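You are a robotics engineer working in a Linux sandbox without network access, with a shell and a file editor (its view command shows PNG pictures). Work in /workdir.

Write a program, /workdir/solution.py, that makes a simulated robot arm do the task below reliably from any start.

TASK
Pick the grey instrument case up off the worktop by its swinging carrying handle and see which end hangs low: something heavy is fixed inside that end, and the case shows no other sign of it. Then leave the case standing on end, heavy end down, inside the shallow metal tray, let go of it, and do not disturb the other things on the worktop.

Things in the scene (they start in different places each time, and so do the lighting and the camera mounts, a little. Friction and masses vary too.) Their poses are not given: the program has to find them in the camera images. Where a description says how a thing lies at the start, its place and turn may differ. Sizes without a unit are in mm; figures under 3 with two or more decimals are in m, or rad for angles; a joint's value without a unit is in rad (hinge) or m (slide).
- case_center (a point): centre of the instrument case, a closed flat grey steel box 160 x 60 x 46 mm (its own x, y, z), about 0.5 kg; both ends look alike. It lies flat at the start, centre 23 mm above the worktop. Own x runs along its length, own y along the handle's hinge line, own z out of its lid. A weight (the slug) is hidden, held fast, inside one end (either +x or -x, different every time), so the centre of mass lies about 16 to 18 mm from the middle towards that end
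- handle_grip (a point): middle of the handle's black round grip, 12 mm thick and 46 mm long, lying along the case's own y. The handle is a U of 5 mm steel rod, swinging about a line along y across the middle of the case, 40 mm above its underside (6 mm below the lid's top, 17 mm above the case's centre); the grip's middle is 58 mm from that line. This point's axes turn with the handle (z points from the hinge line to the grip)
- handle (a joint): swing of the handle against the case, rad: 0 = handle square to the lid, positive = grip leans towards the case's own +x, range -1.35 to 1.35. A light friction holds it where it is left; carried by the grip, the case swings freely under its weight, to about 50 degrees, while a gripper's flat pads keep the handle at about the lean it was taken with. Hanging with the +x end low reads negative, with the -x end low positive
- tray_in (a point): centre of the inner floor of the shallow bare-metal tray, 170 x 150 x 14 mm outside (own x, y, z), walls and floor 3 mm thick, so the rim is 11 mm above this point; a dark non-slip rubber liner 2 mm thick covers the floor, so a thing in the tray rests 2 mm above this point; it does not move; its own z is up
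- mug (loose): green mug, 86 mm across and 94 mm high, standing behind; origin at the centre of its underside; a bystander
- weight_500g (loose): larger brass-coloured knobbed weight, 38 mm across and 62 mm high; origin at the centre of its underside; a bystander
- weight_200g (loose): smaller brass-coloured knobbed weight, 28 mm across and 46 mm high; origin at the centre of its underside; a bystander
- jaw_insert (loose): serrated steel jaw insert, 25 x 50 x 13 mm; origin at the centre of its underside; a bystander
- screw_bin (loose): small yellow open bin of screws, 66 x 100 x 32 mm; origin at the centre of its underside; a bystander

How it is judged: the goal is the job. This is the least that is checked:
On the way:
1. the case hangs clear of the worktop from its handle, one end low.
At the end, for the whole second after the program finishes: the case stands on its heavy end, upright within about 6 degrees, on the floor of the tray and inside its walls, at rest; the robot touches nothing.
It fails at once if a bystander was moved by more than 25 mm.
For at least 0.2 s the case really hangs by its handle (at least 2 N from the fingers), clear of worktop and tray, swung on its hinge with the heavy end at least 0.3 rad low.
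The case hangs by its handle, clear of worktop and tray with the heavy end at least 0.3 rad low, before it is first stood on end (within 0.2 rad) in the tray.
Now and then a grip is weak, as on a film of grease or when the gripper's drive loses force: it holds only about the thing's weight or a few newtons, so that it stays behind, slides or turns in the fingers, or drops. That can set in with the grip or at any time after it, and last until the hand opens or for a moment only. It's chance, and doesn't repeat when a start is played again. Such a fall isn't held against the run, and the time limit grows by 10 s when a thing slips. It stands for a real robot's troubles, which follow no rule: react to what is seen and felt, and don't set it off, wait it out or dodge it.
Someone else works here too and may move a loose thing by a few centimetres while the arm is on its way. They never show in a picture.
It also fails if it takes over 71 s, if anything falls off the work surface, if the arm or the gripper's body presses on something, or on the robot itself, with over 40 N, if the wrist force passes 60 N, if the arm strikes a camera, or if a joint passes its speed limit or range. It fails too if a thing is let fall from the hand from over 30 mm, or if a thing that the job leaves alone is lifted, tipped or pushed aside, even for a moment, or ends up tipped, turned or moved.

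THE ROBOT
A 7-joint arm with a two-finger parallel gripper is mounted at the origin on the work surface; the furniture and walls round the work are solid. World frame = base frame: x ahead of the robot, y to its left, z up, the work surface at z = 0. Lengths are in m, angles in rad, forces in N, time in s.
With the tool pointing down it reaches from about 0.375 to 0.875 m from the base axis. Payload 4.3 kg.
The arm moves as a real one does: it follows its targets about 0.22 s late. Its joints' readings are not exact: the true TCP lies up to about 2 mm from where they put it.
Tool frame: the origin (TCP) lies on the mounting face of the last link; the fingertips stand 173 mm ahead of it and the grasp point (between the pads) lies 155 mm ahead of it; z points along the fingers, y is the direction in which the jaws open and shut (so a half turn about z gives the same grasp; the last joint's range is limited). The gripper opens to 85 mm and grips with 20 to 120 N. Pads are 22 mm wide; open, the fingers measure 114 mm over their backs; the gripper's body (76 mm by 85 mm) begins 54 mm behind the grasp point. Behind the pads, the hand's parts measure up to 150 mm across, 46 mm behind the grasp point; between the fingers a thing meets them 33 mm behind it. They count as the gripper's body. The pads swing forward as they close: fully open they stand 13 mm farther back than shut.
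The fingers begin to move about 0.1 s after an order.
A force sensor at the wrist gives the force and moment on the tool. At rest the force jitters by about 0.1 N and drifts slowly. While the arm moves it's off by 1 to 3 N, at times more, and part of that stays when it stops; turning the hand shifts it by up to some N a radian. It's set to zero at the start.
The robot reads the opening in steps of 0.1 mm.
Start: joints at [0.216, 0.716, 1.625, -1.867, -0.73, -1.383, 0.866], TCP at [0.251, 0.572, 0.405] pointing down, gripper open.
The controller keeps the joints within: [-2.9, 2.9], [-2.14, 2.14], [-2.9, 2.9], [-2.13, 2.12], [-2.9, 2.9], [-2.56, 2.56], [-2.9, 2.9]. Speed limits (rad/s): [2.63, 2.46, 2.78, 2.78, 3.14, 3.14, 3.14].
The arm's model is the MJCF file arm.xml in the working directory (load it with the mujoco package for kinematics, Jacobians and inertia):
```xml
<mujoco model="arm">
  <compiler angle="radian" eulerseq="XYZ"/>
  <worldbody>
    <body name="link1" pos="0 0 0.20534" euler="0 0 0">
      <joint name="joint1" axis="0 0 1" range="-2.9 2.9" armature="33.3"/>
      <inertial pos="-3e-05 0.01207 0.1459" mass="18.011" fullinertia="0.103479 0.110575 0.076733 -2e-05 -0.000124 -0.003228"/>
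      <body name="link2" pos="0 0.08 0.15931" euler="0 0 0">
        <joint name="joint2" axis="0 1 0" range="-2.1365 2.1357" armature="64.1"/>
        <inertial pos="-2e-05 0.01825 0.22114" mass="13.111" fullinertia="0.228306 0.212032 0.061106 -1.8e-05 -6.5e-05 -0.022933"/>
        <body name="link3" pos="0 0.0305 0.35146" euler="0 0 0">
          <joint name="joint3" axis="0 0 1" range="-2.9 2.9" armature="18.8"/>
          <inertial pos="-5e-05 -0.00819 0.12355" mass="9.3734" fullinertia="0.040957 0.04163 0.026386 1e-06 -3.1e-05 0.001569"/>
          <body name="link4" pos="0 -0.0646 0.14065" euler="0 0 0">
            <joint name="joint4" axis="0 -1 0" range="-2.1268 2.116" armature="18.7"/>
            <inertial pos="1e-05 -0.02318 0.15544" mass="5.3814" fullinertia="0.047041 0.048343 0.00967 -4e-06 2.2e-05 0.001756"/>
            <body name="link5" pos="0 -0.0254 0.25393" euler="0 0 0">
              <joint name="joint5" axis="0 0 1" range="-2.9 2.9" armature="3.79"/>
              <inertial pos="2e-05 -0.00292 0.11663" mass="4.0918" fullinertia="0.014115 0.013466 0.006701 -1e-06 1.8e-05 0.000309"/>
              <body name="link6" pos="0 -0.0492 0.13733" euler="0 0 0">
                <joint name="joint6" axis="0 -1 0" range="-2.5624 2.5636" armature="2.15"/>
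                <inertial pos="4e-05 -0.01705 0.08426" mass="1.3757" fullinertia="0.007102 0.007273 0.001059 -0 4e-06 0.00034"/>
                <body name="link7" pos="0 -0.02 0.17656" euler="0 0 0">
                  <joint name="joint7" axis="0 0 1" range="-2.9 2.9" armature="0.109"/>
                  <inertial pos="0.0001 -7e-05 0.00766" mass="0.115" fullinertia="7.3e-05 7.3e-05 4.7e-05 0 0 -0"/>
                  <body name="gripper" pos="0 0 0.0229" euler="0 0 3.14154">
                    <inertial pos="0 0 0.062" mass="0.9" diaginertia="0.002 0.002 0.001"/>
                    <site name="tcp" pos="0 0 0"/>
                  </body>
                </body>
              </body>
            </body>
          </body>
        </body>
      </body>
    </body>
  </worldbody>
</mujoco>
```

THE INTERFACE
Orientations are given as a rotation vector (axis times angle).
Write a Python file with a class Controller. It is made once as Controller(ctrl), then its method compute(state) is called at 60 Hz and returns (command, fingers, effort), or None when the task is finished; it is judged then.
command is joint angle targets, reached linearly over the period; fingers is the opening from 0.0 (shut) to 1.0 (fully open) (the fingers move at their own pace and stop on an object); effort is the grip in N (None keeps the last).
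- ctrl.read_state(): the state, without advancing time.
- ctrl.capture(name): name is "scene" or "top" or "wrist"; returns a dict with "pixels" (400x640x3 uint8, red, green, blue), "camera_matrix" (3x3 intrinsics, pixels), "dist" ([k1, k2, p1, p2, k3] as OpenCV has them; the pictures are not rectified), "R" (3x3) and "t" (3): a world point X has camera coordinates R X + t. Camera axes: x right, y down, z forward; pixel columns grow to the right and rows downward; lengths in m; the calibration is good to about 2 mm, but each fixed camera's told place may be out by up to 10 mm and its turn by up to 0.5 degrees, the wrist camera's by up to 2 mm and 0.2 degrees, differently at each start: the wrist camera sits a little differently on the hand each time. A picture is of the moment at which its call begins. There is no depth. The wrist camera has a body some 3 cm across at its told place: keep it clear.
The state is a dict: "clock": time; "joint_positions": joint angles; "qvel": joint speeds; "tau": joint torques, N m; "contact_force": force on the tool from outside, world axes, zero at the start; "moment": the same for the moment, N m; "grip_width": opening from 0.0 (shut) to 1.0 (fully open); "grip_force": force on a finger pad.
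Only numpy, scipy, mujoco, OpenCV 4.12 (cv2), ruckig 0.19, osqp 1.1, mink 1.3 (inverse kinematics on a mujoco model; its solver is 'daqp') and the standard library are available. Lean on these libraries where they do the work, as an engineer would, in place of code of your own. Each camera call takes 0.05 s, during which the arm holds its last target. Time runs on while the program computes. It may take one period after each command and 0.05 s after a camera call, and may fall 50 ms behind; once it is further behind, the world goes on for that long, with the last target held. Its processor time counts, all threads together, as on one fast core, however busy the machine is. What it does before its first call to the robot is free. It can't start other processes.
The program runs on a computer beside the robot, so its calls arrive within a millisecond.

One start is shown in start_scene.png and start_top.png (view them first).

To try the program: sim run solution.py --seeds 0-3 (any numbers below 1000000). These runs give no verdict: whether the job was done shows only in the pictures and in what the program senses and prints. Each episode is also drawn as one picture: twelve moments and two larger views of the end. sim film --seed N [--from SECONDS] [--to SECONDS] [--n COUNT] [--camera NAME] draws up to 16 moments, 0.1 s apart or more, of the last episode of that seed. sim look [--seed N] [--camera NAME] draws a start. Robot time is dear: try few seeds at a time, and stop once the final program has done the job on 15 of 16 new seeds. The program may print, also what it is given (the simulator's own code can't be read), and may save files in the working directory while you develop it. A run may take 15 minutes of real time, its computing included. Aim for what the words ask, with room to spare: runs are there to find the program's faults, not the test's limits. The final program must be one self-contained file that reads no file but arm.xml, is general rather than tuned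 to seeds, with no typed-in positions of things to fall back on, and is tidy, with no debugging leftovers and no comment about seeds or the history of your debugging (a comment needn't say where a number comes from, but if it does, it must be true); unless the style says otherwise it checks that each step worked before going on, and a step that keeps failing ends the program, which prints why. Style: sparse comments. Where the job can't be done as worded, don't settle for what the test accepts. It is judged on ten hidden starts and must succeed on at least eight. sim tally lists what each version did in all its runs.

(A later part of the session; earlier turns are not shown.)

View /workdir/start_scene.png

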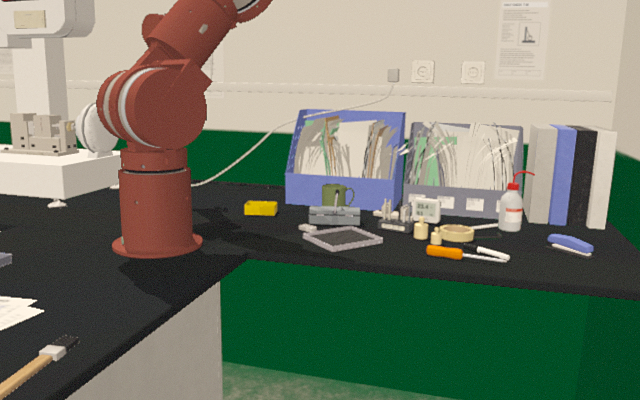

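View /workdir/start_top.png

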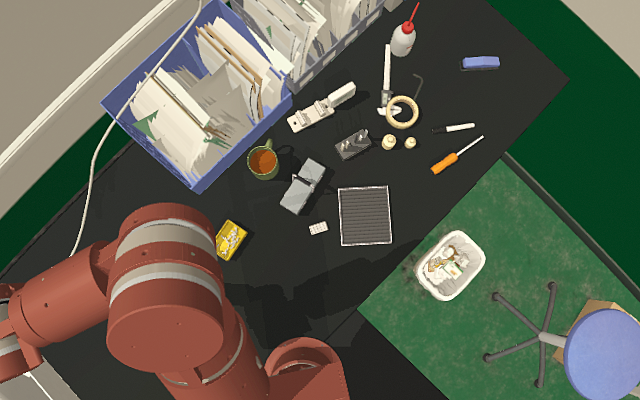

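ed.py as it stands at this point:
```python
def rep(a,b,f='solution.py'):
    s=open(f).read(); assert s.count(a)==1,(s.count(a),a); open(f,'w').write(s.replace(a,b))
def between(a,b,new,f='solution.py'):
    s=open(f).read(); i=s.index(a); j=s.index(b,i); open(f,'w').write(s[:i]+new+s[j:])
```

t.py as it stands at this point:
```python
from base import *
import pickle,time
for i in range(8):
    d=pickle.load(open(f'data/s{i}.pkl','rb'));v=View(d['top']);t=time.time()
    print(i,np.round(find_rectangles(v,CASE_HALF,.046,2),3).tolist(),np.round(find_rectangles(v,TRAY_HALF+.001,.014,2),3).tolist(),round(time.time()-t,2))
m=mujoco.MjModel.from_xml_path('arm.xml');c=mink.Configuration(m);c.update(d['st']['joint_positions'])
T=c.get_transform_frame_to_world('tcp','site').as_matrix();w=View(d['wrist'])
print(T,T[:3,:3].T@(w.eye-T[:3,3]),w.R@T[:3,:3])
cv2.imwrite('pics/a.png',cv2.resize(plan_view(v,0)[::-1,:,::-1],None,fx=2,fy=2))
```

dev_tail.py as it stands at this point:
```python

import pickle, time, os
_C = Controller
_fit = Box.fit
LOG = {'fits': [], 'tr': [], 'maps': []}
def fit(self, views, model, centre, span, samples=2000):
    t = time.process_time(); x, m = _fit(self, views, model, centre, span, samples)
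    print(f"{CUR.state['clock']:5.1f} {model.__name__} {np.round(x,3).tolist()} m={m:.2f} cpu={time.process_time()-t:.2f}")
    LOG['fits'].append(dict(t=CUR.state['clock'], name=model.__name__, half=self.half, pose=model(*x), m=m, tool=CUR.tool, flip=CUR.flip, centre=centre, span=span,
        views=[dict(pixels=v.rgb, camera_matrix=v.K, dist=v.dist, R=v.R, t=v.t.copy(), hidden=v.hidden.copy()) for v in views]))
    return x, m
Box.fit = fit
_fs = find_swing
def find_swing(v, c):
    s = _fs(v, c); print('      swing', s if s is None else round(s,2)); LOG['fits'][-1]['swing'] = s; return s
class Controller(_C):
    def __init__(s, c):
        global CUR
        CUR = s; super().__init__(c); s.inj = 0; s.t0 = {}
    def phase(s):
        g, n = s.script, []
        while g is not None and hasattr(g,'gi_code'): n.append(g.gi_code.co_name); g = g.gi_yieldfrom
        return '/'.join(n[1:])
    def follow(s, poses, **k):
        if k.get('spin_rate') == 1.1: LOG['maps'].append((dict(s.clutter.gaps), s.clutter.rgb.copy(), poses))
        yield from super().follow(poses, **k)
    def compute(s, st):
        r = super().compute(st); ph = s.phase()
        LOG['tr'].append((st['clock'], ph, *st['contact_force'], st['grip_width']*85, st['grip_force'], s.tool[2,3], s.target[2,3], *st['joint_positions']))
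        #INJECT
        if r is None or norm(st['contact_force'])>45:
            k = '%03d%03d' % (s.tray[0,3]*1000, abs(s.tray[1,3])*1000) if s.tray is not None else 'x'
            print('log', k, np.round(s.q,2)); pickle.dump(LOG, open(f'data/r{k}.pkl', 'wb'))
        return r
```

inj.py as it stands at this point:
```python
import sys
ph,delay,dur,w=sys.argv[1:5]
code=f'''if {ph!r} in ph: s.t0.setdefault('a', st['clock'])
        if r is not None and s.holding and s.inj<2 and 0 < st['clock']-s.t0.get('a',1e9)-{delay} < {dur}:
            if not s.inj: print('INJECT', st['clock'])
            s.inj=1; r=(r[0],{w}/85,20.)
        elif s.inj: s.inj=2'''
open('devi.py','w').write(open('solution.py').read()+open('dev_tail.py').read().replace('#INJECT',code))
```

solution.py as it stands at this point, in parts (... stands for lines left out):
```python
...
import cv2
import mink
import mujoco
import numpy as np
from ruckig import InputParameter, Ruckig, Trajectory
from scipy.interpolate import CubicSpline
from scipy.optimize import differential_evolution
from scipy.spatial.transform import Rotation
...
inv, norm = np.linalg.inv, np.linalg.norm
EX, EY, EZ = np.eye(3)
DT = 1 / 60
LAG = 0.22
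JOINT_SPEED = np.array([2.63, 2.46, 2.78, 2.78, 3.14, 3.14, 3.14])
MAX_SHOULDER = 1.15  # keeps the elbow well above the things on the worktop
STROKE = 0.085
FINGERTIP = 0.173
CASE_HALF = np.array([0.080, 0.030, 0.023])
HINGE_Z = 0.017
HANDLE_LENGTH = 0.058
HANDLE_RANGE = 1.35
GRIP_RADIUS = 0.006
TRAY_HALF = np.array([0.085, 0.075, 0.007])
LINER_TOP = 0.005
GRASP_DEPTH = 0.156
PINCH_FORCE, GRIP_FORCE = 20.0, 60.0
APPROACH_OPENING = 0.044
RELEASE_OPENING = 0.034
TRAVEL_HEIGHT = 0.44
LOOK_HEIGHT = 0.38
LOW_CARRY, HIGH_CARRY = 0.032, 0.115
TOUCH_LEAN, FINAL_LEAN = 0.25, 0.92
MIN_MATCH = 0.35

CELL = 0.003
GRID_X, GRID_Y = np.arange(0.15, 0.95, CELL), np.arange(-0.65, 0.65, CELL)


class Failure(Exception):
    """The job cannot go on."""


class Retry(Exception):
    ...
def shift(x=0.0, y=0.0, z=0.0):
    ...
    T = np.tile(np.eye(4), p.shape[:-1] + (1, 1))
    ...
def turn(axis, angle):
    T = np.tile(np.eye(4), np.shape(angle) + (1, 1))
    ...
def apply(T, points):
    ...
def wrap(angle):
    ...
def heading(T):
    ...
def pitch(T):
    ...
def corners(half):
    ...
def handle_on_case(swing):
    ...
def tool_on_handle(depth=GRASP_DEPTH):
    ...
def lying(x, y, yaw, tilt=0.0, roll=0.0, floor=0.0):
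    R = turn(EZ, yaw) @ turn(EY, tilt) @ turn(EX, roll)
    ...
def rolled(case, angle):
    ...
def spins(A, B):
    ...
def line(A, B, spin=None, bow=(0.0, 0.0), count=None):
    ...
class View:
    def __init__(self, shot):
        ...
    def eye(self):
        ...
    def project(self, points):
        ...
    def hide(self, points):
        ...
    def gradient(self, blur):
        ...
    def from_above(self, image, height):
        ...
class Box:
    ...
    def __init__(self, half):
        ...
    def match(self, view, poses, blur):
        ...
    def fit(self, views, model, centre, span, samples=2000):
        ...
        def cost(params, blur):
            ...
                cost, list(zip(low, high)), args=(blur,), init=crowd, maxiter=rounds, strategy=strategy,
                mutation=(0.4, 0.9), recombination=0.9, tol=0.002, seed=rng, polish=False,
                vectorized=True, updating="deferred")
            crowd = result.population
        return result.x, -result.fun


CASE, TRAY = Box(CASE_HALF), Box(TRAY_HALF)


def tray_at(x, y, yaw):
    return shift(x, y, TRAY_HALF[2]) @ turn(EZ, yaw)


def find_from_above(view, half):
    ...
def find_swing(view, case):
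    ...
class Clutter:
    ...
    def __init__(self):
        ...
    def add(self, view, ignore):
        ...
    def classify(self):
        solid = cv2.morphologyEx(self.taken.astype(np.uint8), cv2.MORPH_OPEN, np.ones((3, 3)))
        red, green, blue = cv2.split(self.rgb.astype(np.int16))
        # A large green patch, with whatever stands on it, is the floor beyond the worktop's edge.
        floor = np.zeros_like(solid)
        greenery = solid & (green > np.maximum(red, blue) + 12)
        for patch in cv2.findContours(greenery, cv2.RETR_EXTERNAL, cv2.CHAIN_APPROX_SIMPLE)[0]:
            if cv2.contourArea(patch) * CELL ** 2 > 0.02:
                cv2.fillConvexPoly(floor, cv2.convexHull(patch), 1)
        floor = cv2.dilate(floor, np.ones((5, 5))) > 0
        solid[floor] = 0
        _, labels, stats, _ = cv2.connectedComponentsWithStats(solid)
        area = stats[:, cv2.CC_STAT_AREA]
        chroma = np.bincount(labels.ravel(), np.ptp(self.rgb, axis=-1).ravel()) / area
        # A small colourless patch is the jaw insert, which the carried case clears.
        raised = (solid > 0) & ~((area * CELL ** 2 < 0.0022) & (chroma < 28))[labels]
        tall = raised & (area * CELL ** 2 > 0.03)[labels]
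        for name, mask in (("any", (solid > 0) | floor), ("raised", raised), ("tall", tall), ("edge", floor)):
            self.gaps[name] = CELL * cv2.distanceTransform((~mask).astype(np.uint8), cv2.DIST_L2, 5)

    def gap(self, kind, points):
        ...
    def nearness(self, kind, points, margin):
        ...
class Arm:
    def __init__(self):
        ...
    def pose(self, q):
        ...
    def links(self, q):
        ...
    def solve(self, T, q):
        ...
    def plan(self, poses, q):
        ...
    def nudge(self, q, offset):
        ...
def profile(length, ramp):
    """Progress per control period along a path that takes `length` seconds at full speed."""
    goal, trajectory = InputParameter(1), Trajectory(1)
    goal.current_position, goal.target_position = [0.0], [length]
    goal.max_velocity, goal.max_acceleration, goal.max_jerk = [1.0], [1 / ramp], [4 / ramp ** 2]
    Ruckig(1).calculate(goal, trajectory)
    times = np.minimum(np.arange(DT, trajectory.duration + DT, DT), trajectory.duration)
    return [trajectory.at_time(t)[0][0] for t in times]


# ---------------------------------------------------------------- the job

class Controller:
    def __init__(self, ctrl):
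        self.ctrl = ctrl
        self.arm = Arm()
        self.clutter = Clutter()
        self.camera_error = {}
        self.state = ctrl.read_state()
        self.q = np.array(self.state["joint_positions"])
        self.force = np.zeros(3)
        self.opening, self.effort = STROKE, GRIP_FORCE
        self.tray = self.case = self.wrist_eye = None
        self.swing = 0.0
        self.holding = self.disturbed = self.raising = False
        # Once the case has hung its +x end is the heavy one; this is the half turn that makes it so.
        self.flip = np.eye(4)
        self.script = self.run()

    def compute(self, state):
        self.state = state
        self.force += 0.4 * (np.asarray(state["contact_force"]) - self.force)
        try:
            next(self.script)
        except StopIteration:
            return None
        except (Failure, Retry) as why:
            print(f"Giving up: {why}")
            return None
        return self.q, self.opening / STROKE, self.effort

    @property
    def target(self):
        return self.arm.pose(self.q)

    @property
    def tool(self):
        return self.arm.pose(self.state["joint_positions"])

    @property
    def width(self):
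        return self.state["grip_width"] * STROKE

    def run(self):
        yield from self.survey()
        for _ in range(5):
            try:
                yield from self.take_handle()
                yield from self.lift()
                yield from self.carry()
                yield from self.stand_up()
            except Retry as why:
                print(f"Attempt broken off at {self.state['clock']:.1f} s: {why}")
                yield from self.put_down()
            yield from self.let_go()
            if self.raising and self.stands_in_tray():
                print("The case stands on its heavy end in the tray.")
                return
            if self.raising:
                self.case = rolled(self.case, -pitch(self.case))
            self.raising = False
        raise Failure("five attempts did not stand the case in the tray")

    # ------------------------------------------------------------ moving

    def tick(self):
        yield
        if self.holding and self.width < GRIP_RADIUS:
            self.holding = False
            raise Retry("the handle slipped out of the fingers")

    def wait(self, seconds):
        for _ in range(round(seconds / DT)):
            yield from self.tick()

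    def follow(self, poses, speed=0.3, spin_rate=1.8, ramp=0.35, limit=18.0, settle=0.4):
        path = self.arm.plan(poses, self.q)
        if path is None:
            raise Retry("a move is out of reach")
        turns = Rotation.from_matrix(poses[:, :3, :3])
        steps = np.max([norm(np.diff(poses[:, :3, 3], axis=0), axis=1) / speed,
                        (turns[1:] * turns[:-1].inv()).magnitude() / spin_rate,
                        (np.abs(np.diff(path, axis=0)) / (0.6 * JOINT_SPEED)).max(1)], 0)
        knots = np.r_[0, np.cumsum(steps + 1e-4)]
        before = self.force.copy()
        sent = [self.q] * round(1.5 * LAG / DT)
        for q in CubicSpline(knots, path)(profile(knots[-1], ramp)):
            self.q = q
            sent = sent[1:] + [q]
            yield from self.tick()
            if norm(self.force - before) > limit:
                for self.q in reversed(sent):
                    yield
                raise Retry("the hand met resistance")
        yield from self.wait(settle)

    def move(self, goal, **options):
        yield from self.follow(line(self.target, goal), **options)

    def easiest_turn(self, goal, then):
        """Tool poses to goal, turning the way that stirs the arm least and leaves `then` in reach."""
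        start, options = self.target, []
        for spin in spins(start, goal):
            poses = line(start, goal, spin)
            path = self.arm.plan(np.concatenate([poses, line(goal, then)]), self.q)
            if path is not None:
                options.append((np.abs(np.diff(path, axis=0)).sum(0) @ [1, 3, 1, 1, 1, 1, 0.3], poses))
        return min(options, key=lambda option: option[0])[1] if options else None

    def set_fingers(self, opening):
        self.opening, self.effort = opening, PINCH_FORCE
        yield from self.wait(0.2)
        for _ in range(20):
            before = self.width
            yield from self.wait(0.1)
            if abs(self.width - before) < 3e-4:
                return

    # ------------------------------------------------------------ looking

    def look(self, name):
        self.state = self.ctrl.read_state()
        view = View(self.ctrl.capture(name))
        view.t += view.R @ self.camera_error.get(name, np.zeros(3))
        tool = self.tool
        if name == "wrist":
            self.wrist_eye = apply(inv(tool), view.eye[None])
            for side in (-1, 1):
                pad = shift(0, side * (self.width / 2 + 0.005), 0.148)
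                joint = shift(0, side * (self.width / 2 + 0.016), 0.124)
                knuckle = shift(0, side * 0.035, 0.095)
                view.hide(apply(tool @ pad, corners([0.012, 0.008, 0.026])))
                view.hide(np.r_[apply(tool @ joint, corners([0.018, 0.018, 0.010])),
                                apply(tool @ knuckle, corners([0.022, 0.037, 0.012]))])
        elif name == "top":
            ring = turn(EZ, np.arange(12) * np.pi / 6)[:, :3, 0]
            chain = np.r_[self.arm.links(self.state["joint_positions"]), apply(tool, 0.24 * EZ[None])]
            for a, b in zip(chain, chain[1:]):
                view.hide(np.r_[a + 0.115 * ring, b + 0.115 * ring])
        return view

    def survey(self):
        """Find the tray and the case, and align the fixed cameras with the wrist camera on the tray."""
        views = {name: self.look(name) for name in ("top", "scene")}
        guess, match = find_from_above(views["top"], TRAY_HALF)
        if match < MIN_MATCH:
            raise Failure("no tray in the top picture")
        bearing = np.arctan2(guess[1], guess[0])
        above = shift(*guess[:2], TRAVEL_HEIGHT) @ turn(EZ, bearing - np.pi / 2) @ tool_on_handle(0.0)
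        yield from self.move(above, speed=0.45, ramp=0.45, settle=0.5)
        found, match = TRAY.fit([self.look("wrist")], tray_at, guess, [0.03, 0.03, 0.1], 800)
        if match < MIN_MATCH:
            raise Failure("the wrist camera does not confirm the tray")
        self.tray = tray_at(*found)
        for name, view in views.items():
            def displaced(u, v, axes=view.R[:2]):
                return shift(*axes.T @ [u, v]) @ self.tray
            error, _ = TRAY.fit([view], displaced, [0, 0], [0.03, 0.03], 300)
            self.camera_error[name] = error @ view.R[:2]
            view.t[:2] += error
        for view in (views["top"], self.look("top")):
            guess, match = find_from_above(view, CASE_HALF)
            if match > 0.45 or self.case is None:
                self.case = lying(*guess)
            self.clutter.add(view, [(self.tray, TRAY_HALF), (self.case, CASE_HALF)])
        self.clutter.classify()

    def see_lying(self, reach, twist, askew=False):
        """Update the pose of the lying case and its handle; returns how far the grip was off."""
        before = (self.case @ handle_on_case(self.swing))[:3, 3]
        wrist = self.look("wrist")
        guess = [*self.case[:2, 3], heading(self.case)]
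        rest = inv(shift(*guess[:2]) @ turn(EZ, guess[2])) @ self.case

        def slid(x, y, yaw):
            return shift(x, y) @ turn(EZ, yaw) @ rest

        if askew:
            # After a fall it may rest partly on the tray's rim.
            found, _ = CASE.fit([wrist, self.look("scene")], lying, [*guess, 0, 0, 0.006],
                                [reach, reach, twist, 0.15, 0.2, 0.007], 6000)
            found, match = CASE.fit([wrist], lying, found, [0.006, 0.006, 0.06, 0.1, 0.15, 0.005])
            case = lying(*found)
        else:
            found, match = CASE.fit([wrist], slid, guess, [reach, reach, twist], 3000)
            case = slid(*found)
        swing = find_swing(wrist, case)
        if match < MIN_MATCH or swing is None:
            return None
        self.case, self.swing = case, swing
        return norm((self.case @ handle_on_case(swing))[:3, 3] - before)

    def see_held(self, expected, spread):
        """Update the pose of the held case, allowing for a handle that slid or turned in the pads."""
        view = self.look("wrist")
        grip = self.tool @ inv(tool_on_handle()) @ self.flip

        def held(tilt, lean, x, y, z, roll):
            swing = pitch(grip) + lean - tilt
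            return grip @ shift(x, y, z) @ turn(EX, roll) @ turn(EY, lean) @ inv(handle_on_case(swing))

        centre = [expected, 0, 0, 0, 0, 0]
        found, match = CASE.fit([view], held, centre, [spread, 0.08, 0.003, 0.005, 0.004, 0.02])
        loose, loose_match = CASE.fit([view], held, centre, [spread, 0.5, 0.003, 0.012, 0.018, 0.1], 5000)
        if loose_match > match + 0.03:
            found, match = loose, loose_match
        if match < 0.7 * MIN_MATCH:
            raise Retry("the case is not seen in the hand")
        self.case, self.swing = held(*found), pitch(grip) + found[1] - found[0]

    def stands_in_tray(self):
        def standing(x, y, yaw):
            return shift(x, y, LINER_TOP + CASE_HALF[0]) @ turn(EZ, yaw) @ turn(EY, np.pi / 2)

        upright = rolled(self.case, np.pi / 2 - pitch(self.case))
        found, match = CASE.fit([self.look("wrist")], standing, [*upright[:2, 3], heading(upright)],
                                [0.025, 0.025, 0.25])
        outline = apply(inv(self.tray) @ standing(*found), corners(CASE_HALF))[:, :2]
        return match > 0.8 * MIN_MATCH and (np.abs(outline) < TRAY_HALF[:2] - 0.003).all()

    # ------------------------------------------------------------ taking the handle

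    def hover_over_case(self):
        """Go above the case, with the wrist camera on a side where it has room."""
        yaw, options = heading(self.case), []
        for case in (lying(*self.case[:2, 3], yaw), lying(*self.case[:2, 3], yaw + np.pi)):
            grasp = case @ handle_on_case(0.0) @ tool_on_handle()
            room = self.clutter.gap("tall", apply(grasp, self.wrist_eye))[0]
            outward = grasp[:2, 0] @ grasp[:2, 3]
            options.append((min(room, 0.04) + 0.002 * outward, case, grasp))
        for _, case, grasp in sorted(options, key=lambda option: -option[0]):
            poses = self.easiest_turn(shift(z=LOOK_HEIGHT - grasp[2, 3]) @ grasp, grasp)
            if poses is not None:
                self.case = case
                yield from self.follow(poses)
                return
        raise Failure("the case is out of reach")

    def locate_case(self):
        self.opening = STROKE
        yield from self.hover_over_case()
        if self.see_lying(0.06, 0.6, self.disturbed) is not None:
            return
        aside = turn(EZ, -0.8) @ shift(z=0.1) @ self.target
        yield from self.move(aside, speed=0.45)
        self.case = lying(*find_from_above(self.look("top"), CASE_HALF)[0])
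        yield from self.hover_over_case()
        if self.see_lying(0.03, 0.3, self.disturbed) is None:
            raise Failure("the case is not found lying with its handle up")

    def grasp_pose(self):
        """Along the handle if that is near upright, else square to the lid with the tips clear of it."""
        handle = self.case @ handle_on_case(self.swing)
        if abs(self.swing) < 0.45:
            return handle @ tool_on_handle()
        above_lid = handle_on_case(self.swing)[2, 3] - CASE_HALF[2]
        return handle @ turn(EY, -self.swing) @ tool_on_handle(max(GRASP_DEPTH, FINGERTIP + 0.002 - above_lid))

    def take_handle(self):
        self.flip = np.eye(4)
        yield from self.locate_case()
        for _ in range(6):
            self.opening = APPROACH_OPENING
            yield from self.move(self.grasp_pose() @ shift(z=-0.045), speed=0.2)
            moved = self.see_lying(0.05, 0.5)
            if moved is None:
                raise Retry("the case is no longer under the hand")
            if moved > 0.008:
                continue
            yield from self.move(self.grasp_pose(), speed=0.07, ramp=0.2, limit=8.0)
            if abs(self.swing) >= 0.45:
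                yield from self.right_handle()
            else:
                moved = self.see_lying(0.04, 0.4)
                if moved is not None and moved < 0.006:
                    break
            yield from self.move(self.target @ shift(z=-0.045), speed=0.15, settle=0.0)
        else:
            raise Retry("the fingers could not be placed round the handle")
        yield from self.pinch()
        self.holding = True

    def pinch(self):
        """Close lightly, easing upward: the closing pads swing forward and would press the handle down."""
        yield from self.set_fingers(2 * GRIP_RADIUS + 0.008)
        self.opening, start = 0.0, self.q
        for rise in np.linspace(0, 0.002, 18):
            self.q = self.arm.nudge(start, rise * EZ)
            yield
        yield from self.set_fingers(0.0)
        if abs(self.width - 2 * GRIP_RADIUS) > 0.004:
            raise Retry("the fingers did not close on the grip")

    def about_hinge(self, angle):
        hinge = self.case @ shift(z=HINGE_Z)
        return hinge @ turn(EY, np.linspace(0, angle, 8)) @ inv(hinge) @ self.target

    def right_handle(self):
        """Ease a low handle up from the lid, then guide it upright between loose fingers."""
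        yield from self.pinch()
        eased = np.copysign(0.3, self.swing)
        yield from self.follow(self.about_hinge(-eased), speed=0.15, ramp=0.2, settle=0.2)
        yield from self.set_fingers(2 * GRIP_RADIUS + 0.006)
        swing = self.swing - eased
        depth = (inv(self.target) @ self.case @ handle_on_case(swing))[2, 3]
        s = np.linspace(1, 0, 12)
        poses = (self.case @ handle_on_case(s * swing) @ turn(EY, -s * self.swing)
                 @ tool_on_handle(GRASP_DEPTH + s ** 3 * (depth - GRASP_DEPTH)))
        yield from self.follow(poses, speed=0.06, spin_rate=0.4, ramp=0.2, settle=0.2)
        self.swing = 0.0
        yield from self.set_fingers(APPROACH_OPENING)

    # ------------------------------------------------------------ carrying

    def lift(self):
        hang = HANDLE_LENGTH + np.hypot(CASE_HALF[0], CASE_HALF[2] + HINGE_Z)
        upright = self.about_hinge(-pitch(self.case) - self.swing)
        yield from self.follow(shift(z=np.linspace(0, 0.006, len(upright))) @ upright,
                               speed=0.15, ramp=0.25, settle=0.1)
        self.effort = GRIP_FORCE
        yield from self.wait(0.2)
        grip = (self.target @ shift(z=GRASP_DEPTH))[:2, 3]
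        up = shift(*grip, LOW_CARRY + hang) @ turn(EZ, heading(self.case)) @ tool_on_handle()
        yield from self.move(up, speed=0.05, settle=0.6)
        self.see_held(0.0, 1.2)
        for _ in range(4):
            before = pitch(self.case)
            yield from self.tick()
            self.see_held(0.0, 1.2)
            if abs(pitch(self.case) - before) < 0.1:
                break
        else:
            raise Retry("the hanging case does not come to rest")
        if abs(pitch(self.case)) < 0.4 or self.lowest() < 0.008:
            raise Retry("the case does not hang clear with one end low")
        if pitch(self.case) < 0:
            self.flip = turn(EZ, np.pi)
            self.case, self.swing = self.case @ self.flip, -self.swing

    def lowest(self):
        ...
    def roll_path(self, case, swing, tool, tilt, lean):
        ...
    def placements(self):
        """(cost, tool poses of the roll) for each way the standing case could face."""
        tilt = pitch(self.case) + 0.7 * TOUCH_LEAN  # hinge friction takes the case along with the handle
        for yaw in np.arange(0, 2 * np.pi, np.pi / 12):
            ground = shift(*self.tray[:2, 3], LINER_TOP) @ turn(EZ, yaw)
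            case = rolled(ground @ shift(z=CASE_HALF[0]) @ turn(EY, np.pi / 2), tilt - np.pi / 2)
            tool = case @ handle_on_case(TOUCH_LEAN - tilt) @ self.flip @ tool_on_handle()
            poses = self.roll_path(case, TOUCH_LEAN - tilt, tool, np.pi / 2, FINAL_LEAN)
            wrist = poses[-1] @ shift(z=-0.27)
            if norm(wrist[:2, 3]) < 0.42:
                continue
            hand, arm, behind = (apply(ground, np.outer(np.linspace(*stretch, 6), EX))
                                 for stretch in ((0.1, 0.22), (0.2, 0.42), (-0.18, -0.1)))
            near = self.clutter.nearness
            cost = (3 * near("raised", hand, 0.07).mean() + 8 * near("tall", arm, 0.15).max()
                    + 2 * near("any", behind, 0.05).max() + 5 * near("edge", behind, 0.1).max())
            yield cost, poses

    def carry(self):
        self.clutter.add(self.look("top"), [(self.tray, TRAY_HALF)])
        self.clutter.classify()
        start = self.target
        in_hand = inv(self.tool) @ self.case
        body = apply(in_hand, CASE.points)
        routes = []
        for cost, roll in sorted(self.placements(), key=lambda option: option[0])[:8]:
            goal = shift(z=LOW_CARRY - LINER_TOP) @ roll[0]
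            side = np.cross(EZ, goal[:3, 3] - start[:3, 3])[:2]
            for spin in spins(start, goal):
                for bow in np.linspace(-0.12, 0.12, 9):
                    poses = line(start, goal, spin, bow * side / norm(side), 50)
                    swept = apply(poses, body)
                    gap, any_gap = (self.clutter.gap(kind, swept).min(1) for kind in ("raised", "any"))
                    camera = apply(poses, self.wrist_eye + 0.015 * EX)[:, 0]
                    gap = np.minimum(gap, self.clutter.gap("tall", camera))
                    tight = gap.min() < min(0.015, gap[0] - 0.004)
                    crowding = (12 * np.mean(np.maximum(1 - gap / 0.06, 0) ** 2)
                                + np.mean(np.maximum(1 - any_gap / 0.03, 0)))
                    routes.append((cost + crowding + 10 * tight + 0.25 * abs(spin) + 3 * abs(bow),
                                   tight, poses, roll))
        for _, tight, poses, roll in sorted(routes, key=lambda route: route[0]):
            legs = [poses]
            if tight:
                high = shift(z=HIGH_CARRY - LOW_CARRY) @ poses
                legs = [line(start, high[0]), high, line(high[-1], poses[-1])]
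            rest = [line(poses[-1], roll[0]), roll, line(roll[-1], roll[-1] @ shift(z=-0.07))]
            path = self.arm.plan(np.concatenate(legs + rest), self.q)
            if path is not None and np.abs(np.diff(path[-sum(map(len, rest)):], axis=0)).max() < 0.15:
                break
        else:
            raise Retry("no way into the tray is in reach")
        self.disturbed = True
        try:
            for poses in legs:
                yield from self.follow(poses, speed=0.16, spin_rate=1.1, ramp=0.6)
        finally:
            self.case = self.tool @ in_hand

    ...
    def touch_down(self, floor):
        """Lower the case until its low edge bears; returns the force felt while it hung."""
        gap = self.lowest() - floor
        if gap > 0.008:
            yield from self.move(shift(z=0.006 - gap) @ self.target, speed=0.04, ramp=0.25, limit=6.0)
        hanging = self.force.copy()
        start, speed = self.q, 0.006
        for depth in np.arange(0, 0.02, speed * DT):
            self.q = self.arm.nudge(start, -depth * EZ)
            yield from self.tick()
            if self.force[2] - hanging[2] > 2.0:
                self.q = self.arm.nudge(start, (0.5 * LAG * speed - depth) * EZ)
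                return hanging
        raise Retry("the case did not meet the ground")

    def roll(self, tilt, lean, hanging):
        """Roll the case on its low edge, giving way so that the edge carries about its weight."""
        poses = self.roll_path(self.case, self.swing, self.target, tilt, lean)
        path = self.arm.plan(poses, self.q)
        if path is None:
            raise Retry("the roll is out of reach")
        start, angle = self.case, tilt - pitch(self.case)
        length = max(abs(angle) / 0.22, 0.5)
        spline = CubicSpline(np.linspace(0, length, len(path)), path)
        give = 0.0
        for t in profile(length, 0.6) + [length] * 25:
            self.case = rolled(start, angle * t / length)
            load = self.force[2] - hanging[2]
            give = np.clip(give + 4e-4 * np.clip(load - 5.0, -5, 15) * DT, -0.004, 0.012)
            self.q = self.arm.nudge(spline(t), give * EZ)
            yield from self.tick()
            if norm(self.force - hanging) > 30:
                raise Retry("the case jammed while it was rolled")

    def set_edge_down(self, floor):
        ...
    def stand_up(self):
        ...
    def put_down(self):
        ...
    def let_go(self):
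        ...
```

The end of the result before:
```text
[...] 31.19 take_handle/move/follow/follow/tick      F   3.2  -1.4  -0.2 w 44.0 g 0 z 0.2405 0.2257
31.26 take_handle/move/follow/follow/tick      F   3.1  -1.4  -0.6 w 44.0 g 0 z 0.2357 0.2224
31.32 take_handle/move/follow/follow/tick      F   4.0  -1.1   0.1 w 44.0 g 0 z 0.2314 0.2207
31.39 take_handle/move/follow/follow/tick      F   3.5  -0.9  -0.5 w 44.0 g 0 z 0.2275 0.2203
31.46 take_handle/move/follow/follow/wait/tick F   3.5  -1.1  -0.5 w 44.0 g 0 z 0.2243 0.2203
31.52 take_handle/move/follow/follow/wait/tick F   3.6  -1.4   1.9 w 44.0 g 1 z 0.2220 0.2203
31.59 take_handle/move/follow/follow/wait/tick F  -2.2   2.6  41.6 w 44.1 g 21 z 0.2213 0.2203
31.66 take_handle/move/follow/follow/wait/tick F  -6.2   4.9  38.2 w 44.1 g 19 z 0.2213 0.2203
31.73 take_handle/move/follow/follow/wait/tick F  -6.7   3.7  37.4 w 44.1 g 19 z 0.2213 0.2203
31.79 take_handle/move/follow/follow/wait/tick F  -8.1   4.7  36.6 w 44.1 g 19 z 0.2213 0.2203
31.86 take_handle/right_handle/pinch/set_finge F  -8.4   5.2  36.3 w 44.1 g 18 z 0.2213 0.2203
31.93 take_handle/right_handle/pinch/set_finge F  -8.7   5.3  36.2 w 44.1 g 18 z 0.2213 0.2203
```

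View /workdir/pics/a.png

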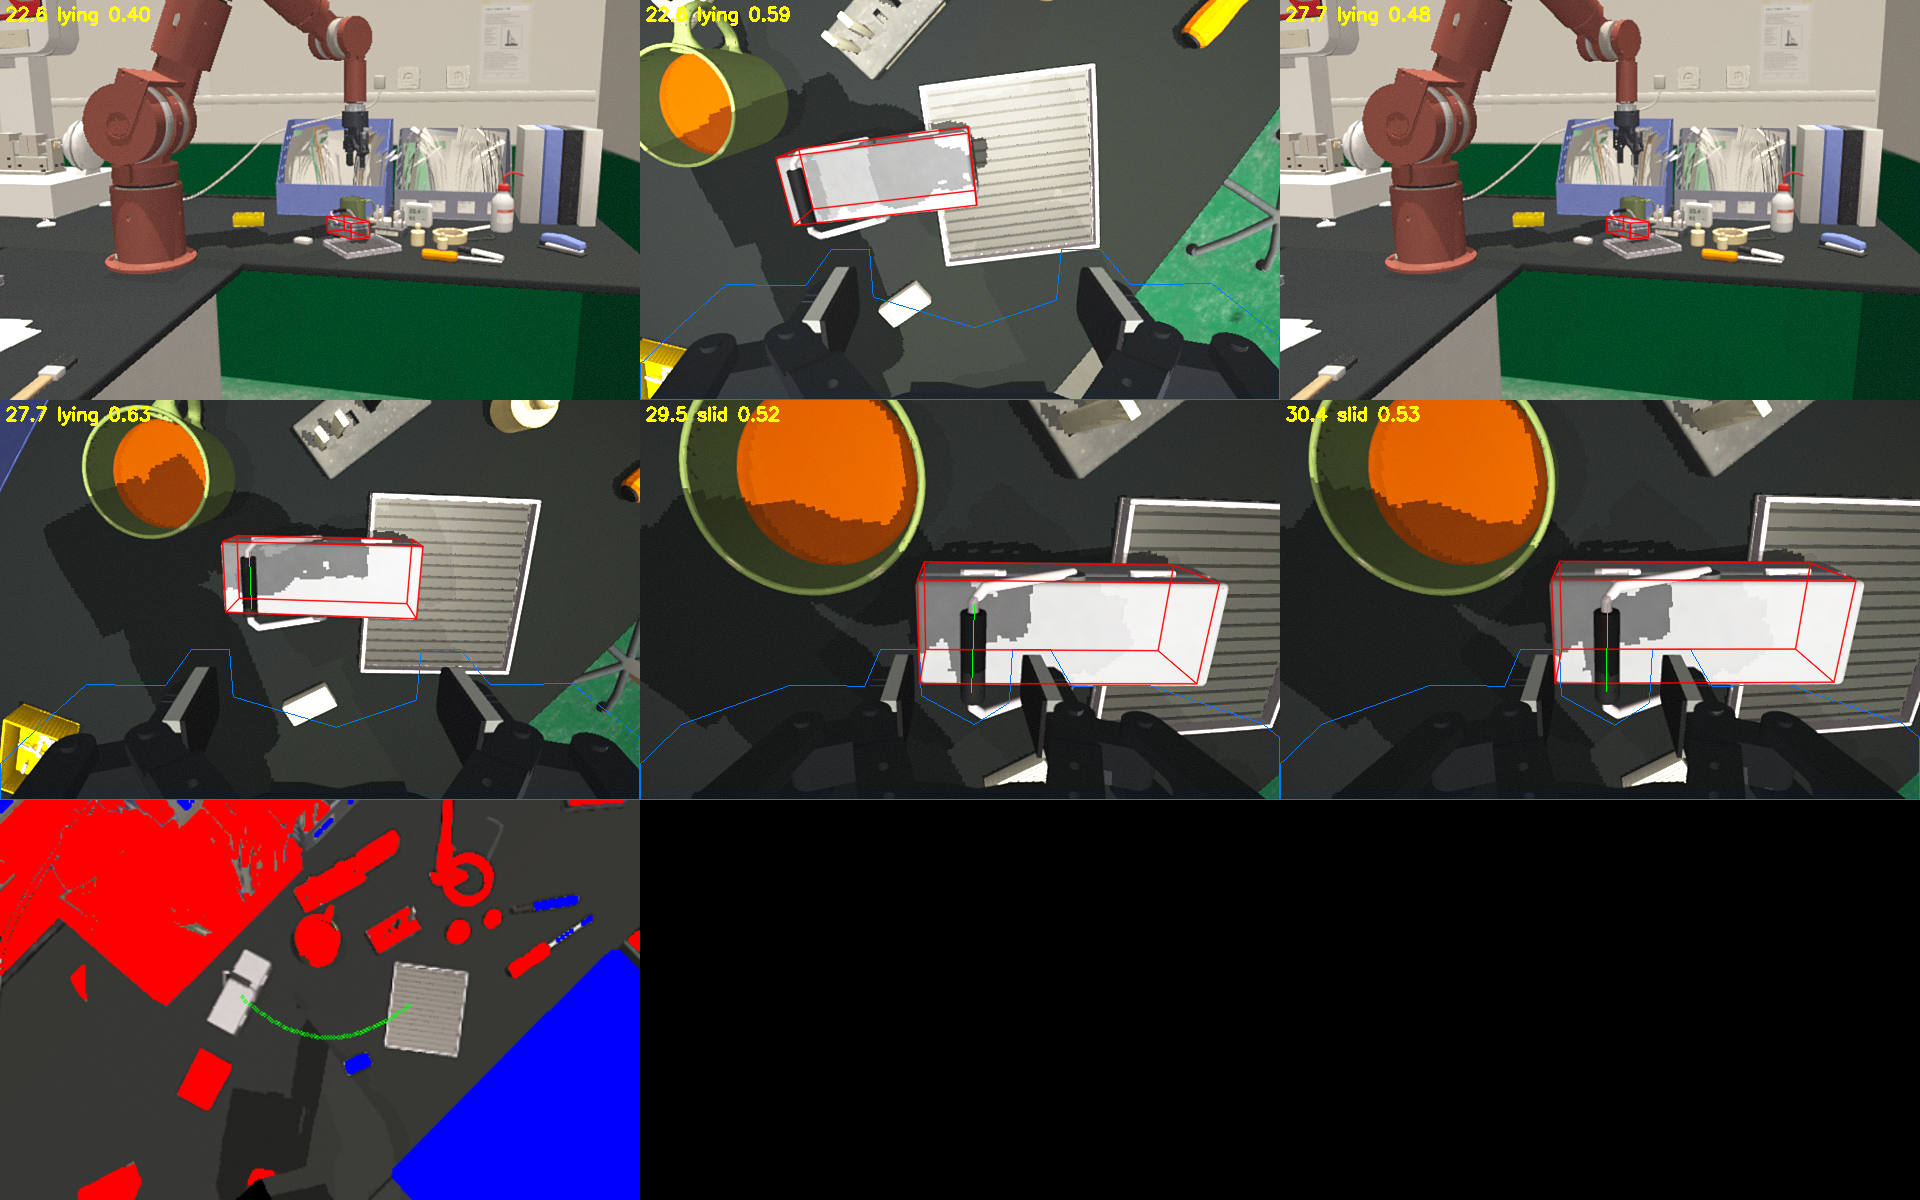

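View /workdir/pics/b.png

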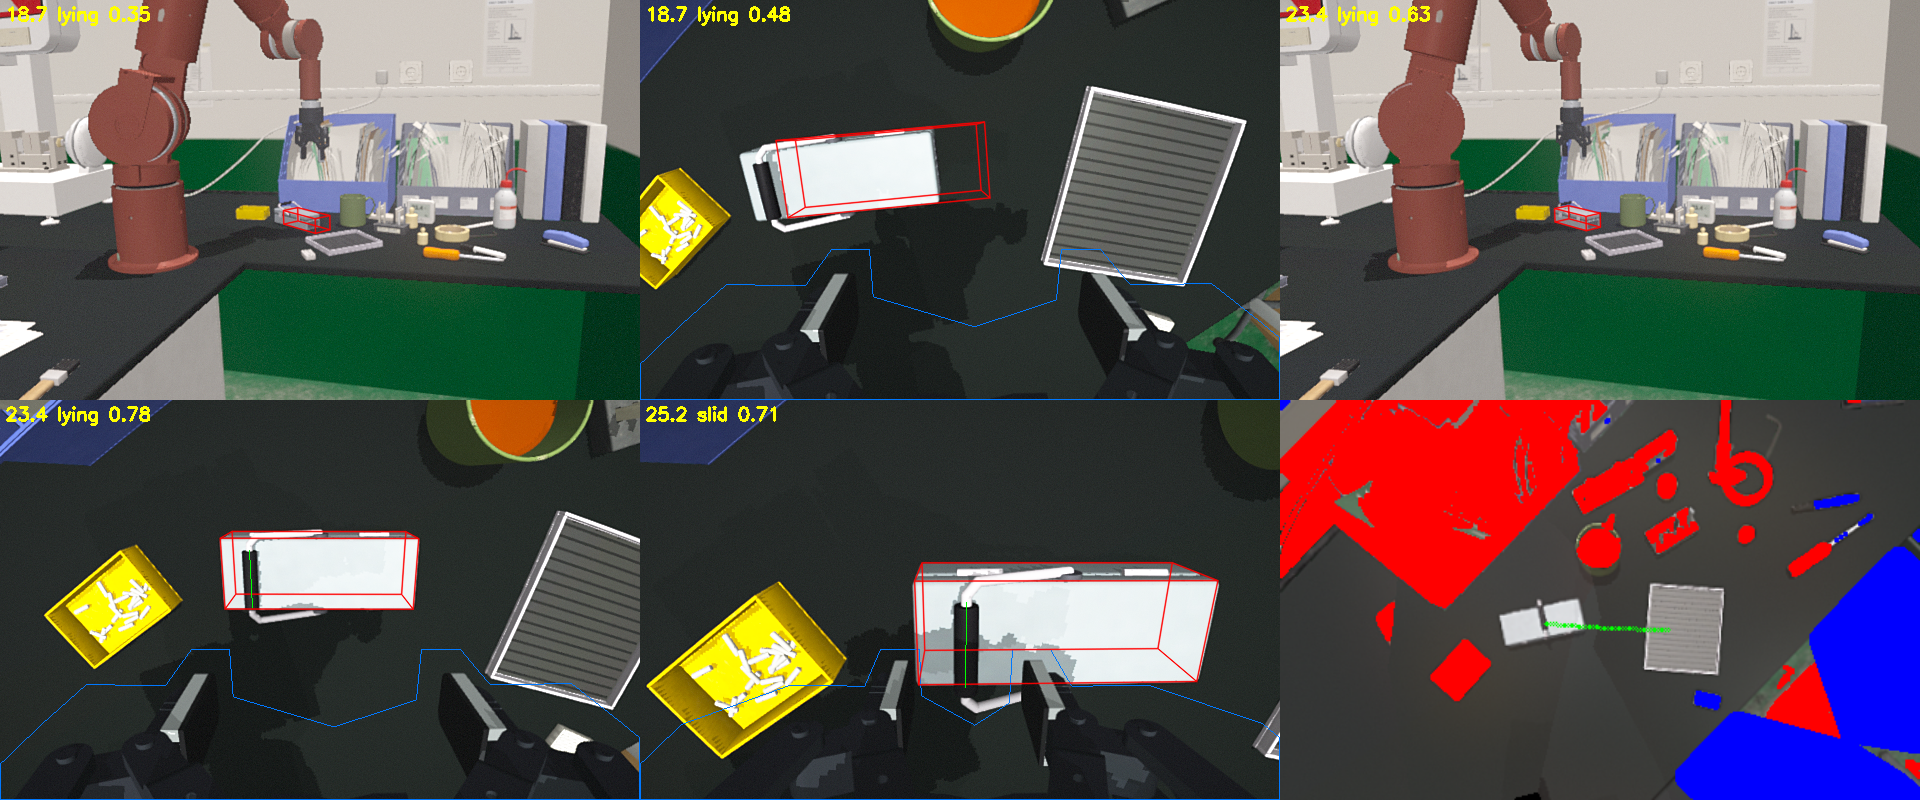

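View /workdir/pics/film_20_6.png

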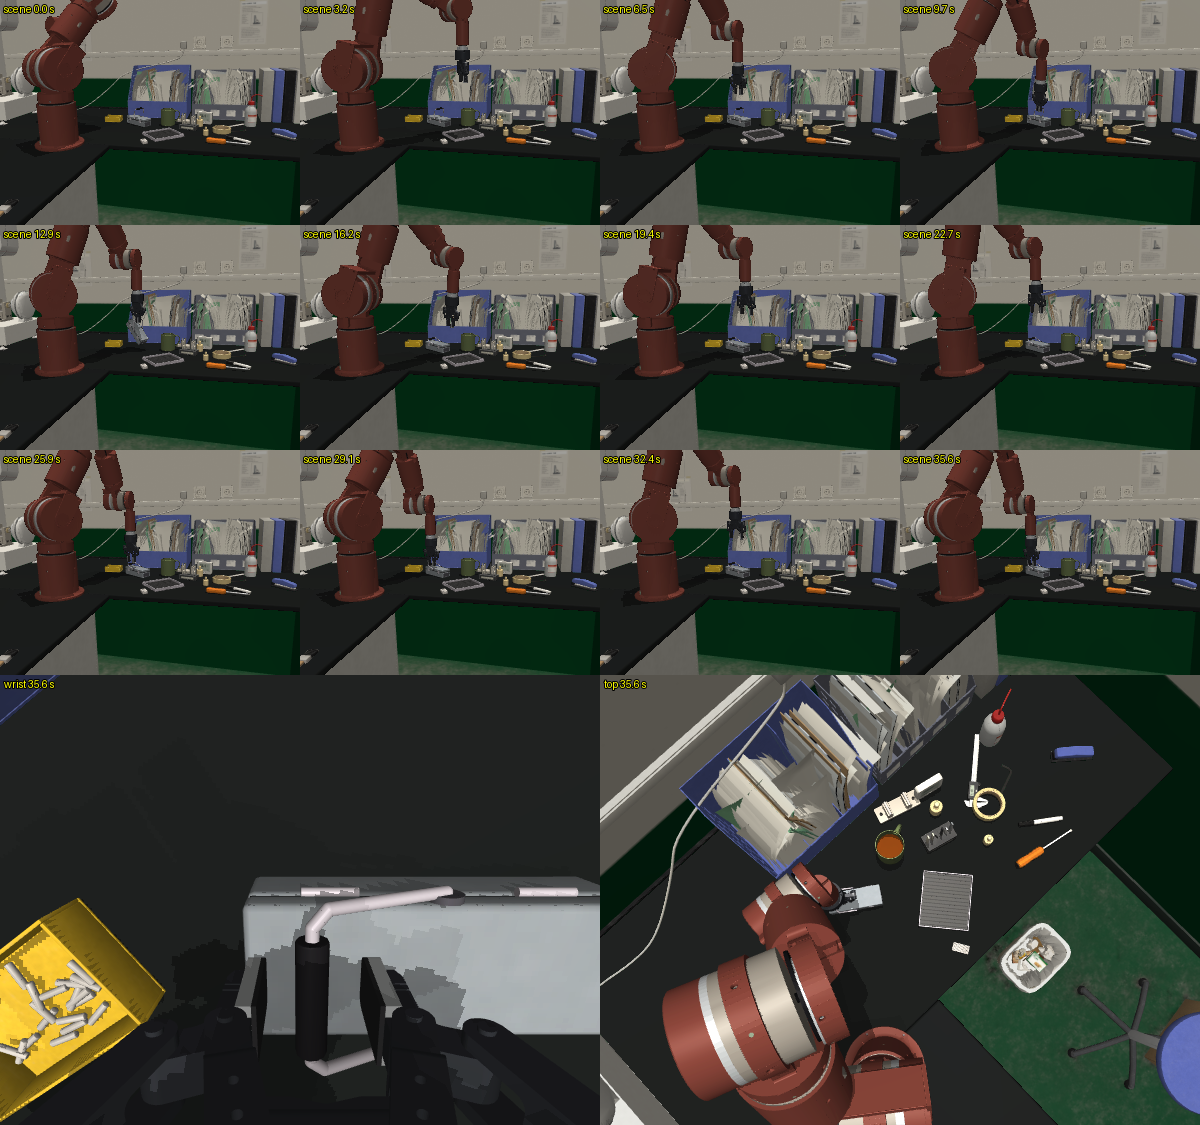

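```bash
cd /workdir; python - <<'E'
from ed import *
rep('''        greenery = solid & (green > np.maximum(red, blue) + 12)
''','''        greenery = solid & (green > np.maximum(red, blue) + 12)
        greenery = cv2.morphologyEx(greenery, cv2.MORPH_CLOSE, np.ones((15, 15)))
''')
rep("np.arange(-0.65, 0.65, CELL)","np.arange(-0.75, 0.65, CELL)")
rep("CASE, TRAY = Box(CASE_HALF), Box(TRAY_HALF)","CASE = Box(CASE_HALF - 0.0007)  # its rounded edges make it look a little smaller\nTRAY = Box(TRAY_HALF)")
rep('''(profile(knots[-1], ramp)):''','''(profile(knots[-1], ramp) + [knots[-1]] * round(settle / DT)):''')
rep('''        yield from self.wait(settle)

''','''
    def creep(self, velocity, distance, arrived):
        """Move slowly until arrived() holds; returns whether it did."""
        start = self.q
        for t in np.arange(0, distance / norm(velocity), DT):
            self.q = self.arm.nudge(start, t * velocity)
            yield from self.tick()
            if arrived():
                self.q = self.arm.nudge(start, (t - 0.7 * LAG) * velocity)
                return True
        return False

''')
between('        start, speed = self.q, 0.006','    def roll(self','''        if not (yield from self.creep(-0.006 * EZ, 0.024, lambda: self.force[2] - hanging[2] > 2.0)):
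            raise Retry("the case did not meet the ground")
        return hanging

''')
rep('''            if self.raising:
                self.case = rolled(self.case, -pitch(self.case))
''','''            self.case = rolled(self.case, -pitch(self.case))
''')
rep('''[*guess, 0, 0, 0.006],
                                [reach, reach, twist, 0.15, 0.2, 0.007], 6000)
            found, match = CASE.fit([wrist], lying, found, [0.006, 0.006, 0.06, 0.1, 0.15, 0.005])''','''[*guess, 0, 0, 0.003],
                                [reach, reach, twist, 0.15, 0.15, 0.003], 8000)
            found, match = CASE.fit([wrist], lying, [*found[:5], TRAY_HALF[2]],
                                    [0.006, 0.006, 0.06, 0.1, 0.15, TRAY_HALF[2]])''')
between('        swing = find_swing(wrist, case)','    def see_held','''        if match < MIN_MATCH:
            return None
        self.case, swing = case, find_swing(wrist, case)
        if swing is None:
            return None
        self.swing = swing
        return norm((case @ handle_on_case(swing))[:3, 3] - before)

''')
rep('''        yield from self.hover_over_case()
        if self.see_lying(0.06, 0.6, self.disturbed) is not None:
            return
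''','''        for _ in range(2):
            yield from self.hover_over_case()
            expected = self.case[:2, 3]
            if self.see_lying(0.07, 0.6, self.disturbed) is not None and norm(self.case[:2, 3] - expected) < 0.04:
                return
''')
rep("FINGERTIP + 0.002 - above_lid","FINGERTIP + 0.010 - above_lid")
between('    def pinch','    def about_hinge','''    def pinch(self):
        """Close lightly: a hard squeeze would press the handle down against the worktop."""
        yield from self.set_fingers(2 * GRIP_RADIUS + 0.008)
        yield from self.set_fingers(0.0)
        if abs(self.width - 2 * GRIP_RADIUS) > 0.004:
            raise Retry("the fingers did not close on the grip")

''')
between('    def right_handle','    # ------------------------------------------------------------ carrying','''    def right_handle(self):
        """Guide a fallen handle upright between loose fingers."""
        swing, lean = self.swing, 0.0
        if abs(swing) > 0.9:
            lean = -np.copysign(0.35, swing)
            yield from self.reach_lid()
            yield from self.pinch()
            yield from self.follow(self.about_hinge(lean), speed=0.12, ramp=0.2, limit=30.0, settle=0.25)
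            swing += lean
        yield from self.set_fingers(2 * GRIP_RADIUS + 0.005)
        s = np.linspace(1, 0, 12)
        poses = self.case @ handle_on_case(s * swing) @ turn(EY, s * (lean - swing)) @ tool_on_handle()
        poses[0] = self.target
        yield from self.follow(poses, speed=0.08, spin_rate=0.35, ramp=0.2, settle=0.2)
        self.swing = 0.0
        yield from self.set_fingers(APPROACH_OPENING)

    def reach_lid(self):
        """Feel for the lid with the fingertips and stop just above it."""
        yield from self.set_fingers(2 * GRIP_RADIUS + 0.014)
        up, free = self.case[:3, 2], self.force.copy()
        if not (yield from self.creep(-0.006 * up, 0.022, lambda: (self.force - free) @ up > 2.0)):
            raise Retry("the fingertips did not find the lid")
        touching = np.array(self.state["joint_positions"])
        height = self.tool[2, 3]
        yield from self.creep(0.02 * up, 0.012, lambda: self.tool[2, 3] > height + 0.001)
        self.q = self.arm.nudge(touching, 0.002 * up)
        yield from self.wait(0.6)

''')
rep('''        yield from self.follow(shift(z=np.linspace(0, 0.006, len(upright))) @ upright,
                               speed=0.15, ramp=0.25, settle=0.1)
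        self.effort = GRIP_FORCE
        yield from self.wait(0.2)
''','''        yield from self.move(shift(z=0.008) @ self.target, speed=0.05, ramp=0.15, limit=30.0, settle=0.15)
        self.effort = GRIP_FORCE
        yield from self.follow(shift(z=np.linspace(0.008, 0.02, len(upright))) @ upright,
                               speed=0.12, ramp=0.2, limit=30.0, settle=0.0)
''')
rep("(-0.18, -0.1)","(-0.2, -0.1)")
rep('''2 * near("any", behind, 0.05).max() + 5''','''2 * near("any", behind, 0.06).max() + 5''')
between("                    swept = apply(poses, body)","                    routes.append",'''                    camera = apply(poses, self.wrist_eye + 0.015 * EX)[:, 0]
                    gap = np.minimum(self.clutter.gap("raised", apply(poses, body)).min(1),
                                     self.clutter.gap("tall", camera))
                    tight = gap.min() < min(0.015, gap[0] - 0.004)
                    crowding = (12 * np.mean(np.maximum(1 - gap / 0.06, 0) ** 2)
                                + self.clutter.nearness("any", apply(poses, fallen), 0.03).max(1).mean())
''')
rep('''        body = apply(in_hand, CASE.points)
''','''        body = apply(in_hand, CASE.points)
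        fallen = apply(rolled(in_hand, -pitch(self.case)), CASE.points)
''')
rep("if r is None or norm(st['contact_force'])>45:","if r is None or (norm(st['contact_force'])>45 and s.t0.setdefault(int(st['clock']/3),st['clock'])==st['clock']):",'dev_tail.py')
E
cat > t.py <<'E'
from solution import *
import pickle,glob
for f in glob.glob('data/r*.pkl'):
    L=pickle.load(open(f,'rb'));F=L['fits'][3];v=View(F['views'][0]);v.hidden=F['views'][0]['hidden'];P=F['pose']
    print(np.round(CASE.fit([v],lying,[*P[:2,3],heading(P),0,0,0],[.006,.006,.06,.1,.15,.01])[0][3:],4))
E
python t.py
python inj.py carry/follow 1.3 0.15 16; sim run devi.py --seeds 6;python inj.py touch_down 0.0 0.15 16; sim run devi.py --seeds 5
```

```text
[ 0.0146 -0.0052 -0.0024]
[-0.0267  0.0009 -0.0021]
[-0.0355  0.0035 -0.0016]
[-0.0553 -0.0024 -0.0048]
[-0.0308 -0.0133 -0.0016]
[-0.0059 -0.0052  0.0006]
[-0.0055 -0.0049 -0.    ]
[-0.0082  0.0096 -0.002 ]
seed 6: ran (49.38 s, 2.16 s of it while the program computed)
  peaks (forces smoothed over 0.04 s; joint_speed as a share of its limit): {'wrist_N': 40.99, 'joint_speed': 0.59}
  printed:
      3.2 tray_at [0.491, -0.171, 3.065] m=0.83 cpu=0.07
      3.2 displaced [0.006, -0.003] m=0.78 cpu=0.06
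      3.2 displaced [-0.003, -0.01] m=0.70 cpu=0.10
      5.4 slid [0.503, 0.111, -1.365] m=0.77 cpu=0.16
          swing 0.12
      6.8 slid [0.503, 0.111, -1.366] m=0.75 cpu=0.12
          swing 0.12
      8.1 slid [0.504, 0.111, -1.366] m=0.72 cpu=0.12
          swing 0.13
     12.2 held [0.806, -0.013, 0.0, 0.002, 0.002, -0.016] m=0.68 cpu=0.12
     12.2 held [0.806, 0.03, 0.002, 0.002, 0.002, -0.015] m=0.68 cpu=0.20
     12.4 held [0.806, 0.014, 0.001, 0.002, 0.002, -0.016] m=0.68 cpu=0.12
     12.4 held [0.805, -0.05, -0.002, 0.002, 0.002, -0.016] m=0.68 cpu=0.22
    INJECT 13.6917
    Attempt broken off at 14.0 s: the handle slipped out of the fingers
     17.8 lying [0.486, 0.105, -1.356, 0.0, 0.0, 0.0] m=0.62 cpu=0.60
     17.8 lying [0.487, 0.104, -1.358, -0.004, -0.009, 0.001] m=0.76 cpu=0.10
          swing -1.08
     19.7 slid [0.487, 0.104, -1.351] m=0.75 cpu=0.12
          swing -1.13
     30.0 slid [0.489, 0.092, -1.361] m=0.76 cpu=0.14
          swing -0.27
     31.7 slid [0.489, 0.093, -1.36] m=0.73 cpu=0.14
          swing -0.26
     35.9 held [0.825, -0.007, 0.001, 0.002, 0.001, -0.01] m=0.70 cpu=0.14
     35.9 held [0.821, 0.0, 0.001, 0.001, 0.001, -0.009] m=0.70 cpu=0.24
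     36.1 held [0.822, -0.023, -0.0, 0.001, 0.001, -0.011] m=0.70 cpu=0.14
     36.1 held [0.823, -0.004, 0.001, 0.002, 0.001, -0.01] m=0.70 cpu=0.21
     39.8 held [1.02, -0.015, 0.001, 0.002, 0.002, -0.017] m=0.56 cpu=0.13
     39.8 held [1.02, -0.033, 0.0, 0.002, 0.002, -0.017] m=0.56 cpu=0.21
     45.8 held [1.432, -0.024, 0.0, 0.002, 0.001, -0.02] m=0.61 cpu=0.11
     45.8 held [1.431, -0.007, 0.001, 0.002, 0.001, -0.022] m=0.61 cpu=0.19
     47.9 standing [0.489, -0.18, -1.579] m=0.53 cpu=0.10
    The case stands on its heavy end in the tray.
    log 491171 [-1.26  0.98  0.85 -1.31  0.11 -1.59 -0.51]
seed 6 drawn, picture: /workdir/pics/film_23_6.png
1 run
seed 5: ran (28.52 s, 1.59 s of it while the program computed)
  peaks (forces smoothed over 0.04 s; joint_speed as a share of its limit): {'wrist_N': 11.48, 'joint_speed': 0.59}
  printed:
      3.3 tray_at [0.53, -0.217, 3.01] m=0.83 cpu=0.08
      3.3 displaced [0.001, 0.002] m=0.80 cpu=0.14
      3.3 displaced [-0.008, 0.003] m=0.56 cpu=0.13
      6.2 slid [0.555, 0.159, 2.655] m=0.74 cpu=0.11
          swing -0.32
      7.7 slid [0.556, 0.159, 2.656] m=0.71 cpu=0.12
          swing -0.31
      9.1 slid [0.556, 0.159, 2.656] m=0.69 cpu=0.13
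          swing -0.3
     13.4 held [0.759, -0.002, 0.001, 0.002, 0.001, -0.015] m=0.66 cpu=0.11
     13.4 held [0.763, 0.008, 0.001, 0.002, 0.001, -0.016] m=0.66 cpu=0.20
     13.6 held [0.761, -0.03, -0.001, 0.002, 0.001, -0.015] m=0.66 cpu=0.12
     13.6 held [0.76, -0.009, 0.0, 0.002, 0.001, -0.015] m=0.66 cpu=0.20
     18.4 held [0.982, -0.063, -0.001, 0.002, 0.002, -0.013] m=0.46 cpu=0.13
     18.4 held [0.91, 0.151, 0.002, -0.005, -0.013, 0.011] m=0.39 cpu=0.22
     25.0 held [1.561, -0.057, -0.001, 0.002, 0.002, -0.012] m=0.53 cpu=0.12
     25.0 held [1.563, -0.035, 0.001, 0.002, 0.002, -0.011] m=0.53 cpu=0.18
     27.1 standing [0.53, -0.215, -1.567] m=0.43 cpu=0.09
    The case stands on its heavy end in the tray.
    log 530217 [-1.16  1.08  0.8  -1.02  0.09 -1.75 -0.51]
seed 5 drawn, picture: /workdir/pics/film_24_5.png
1 run
```

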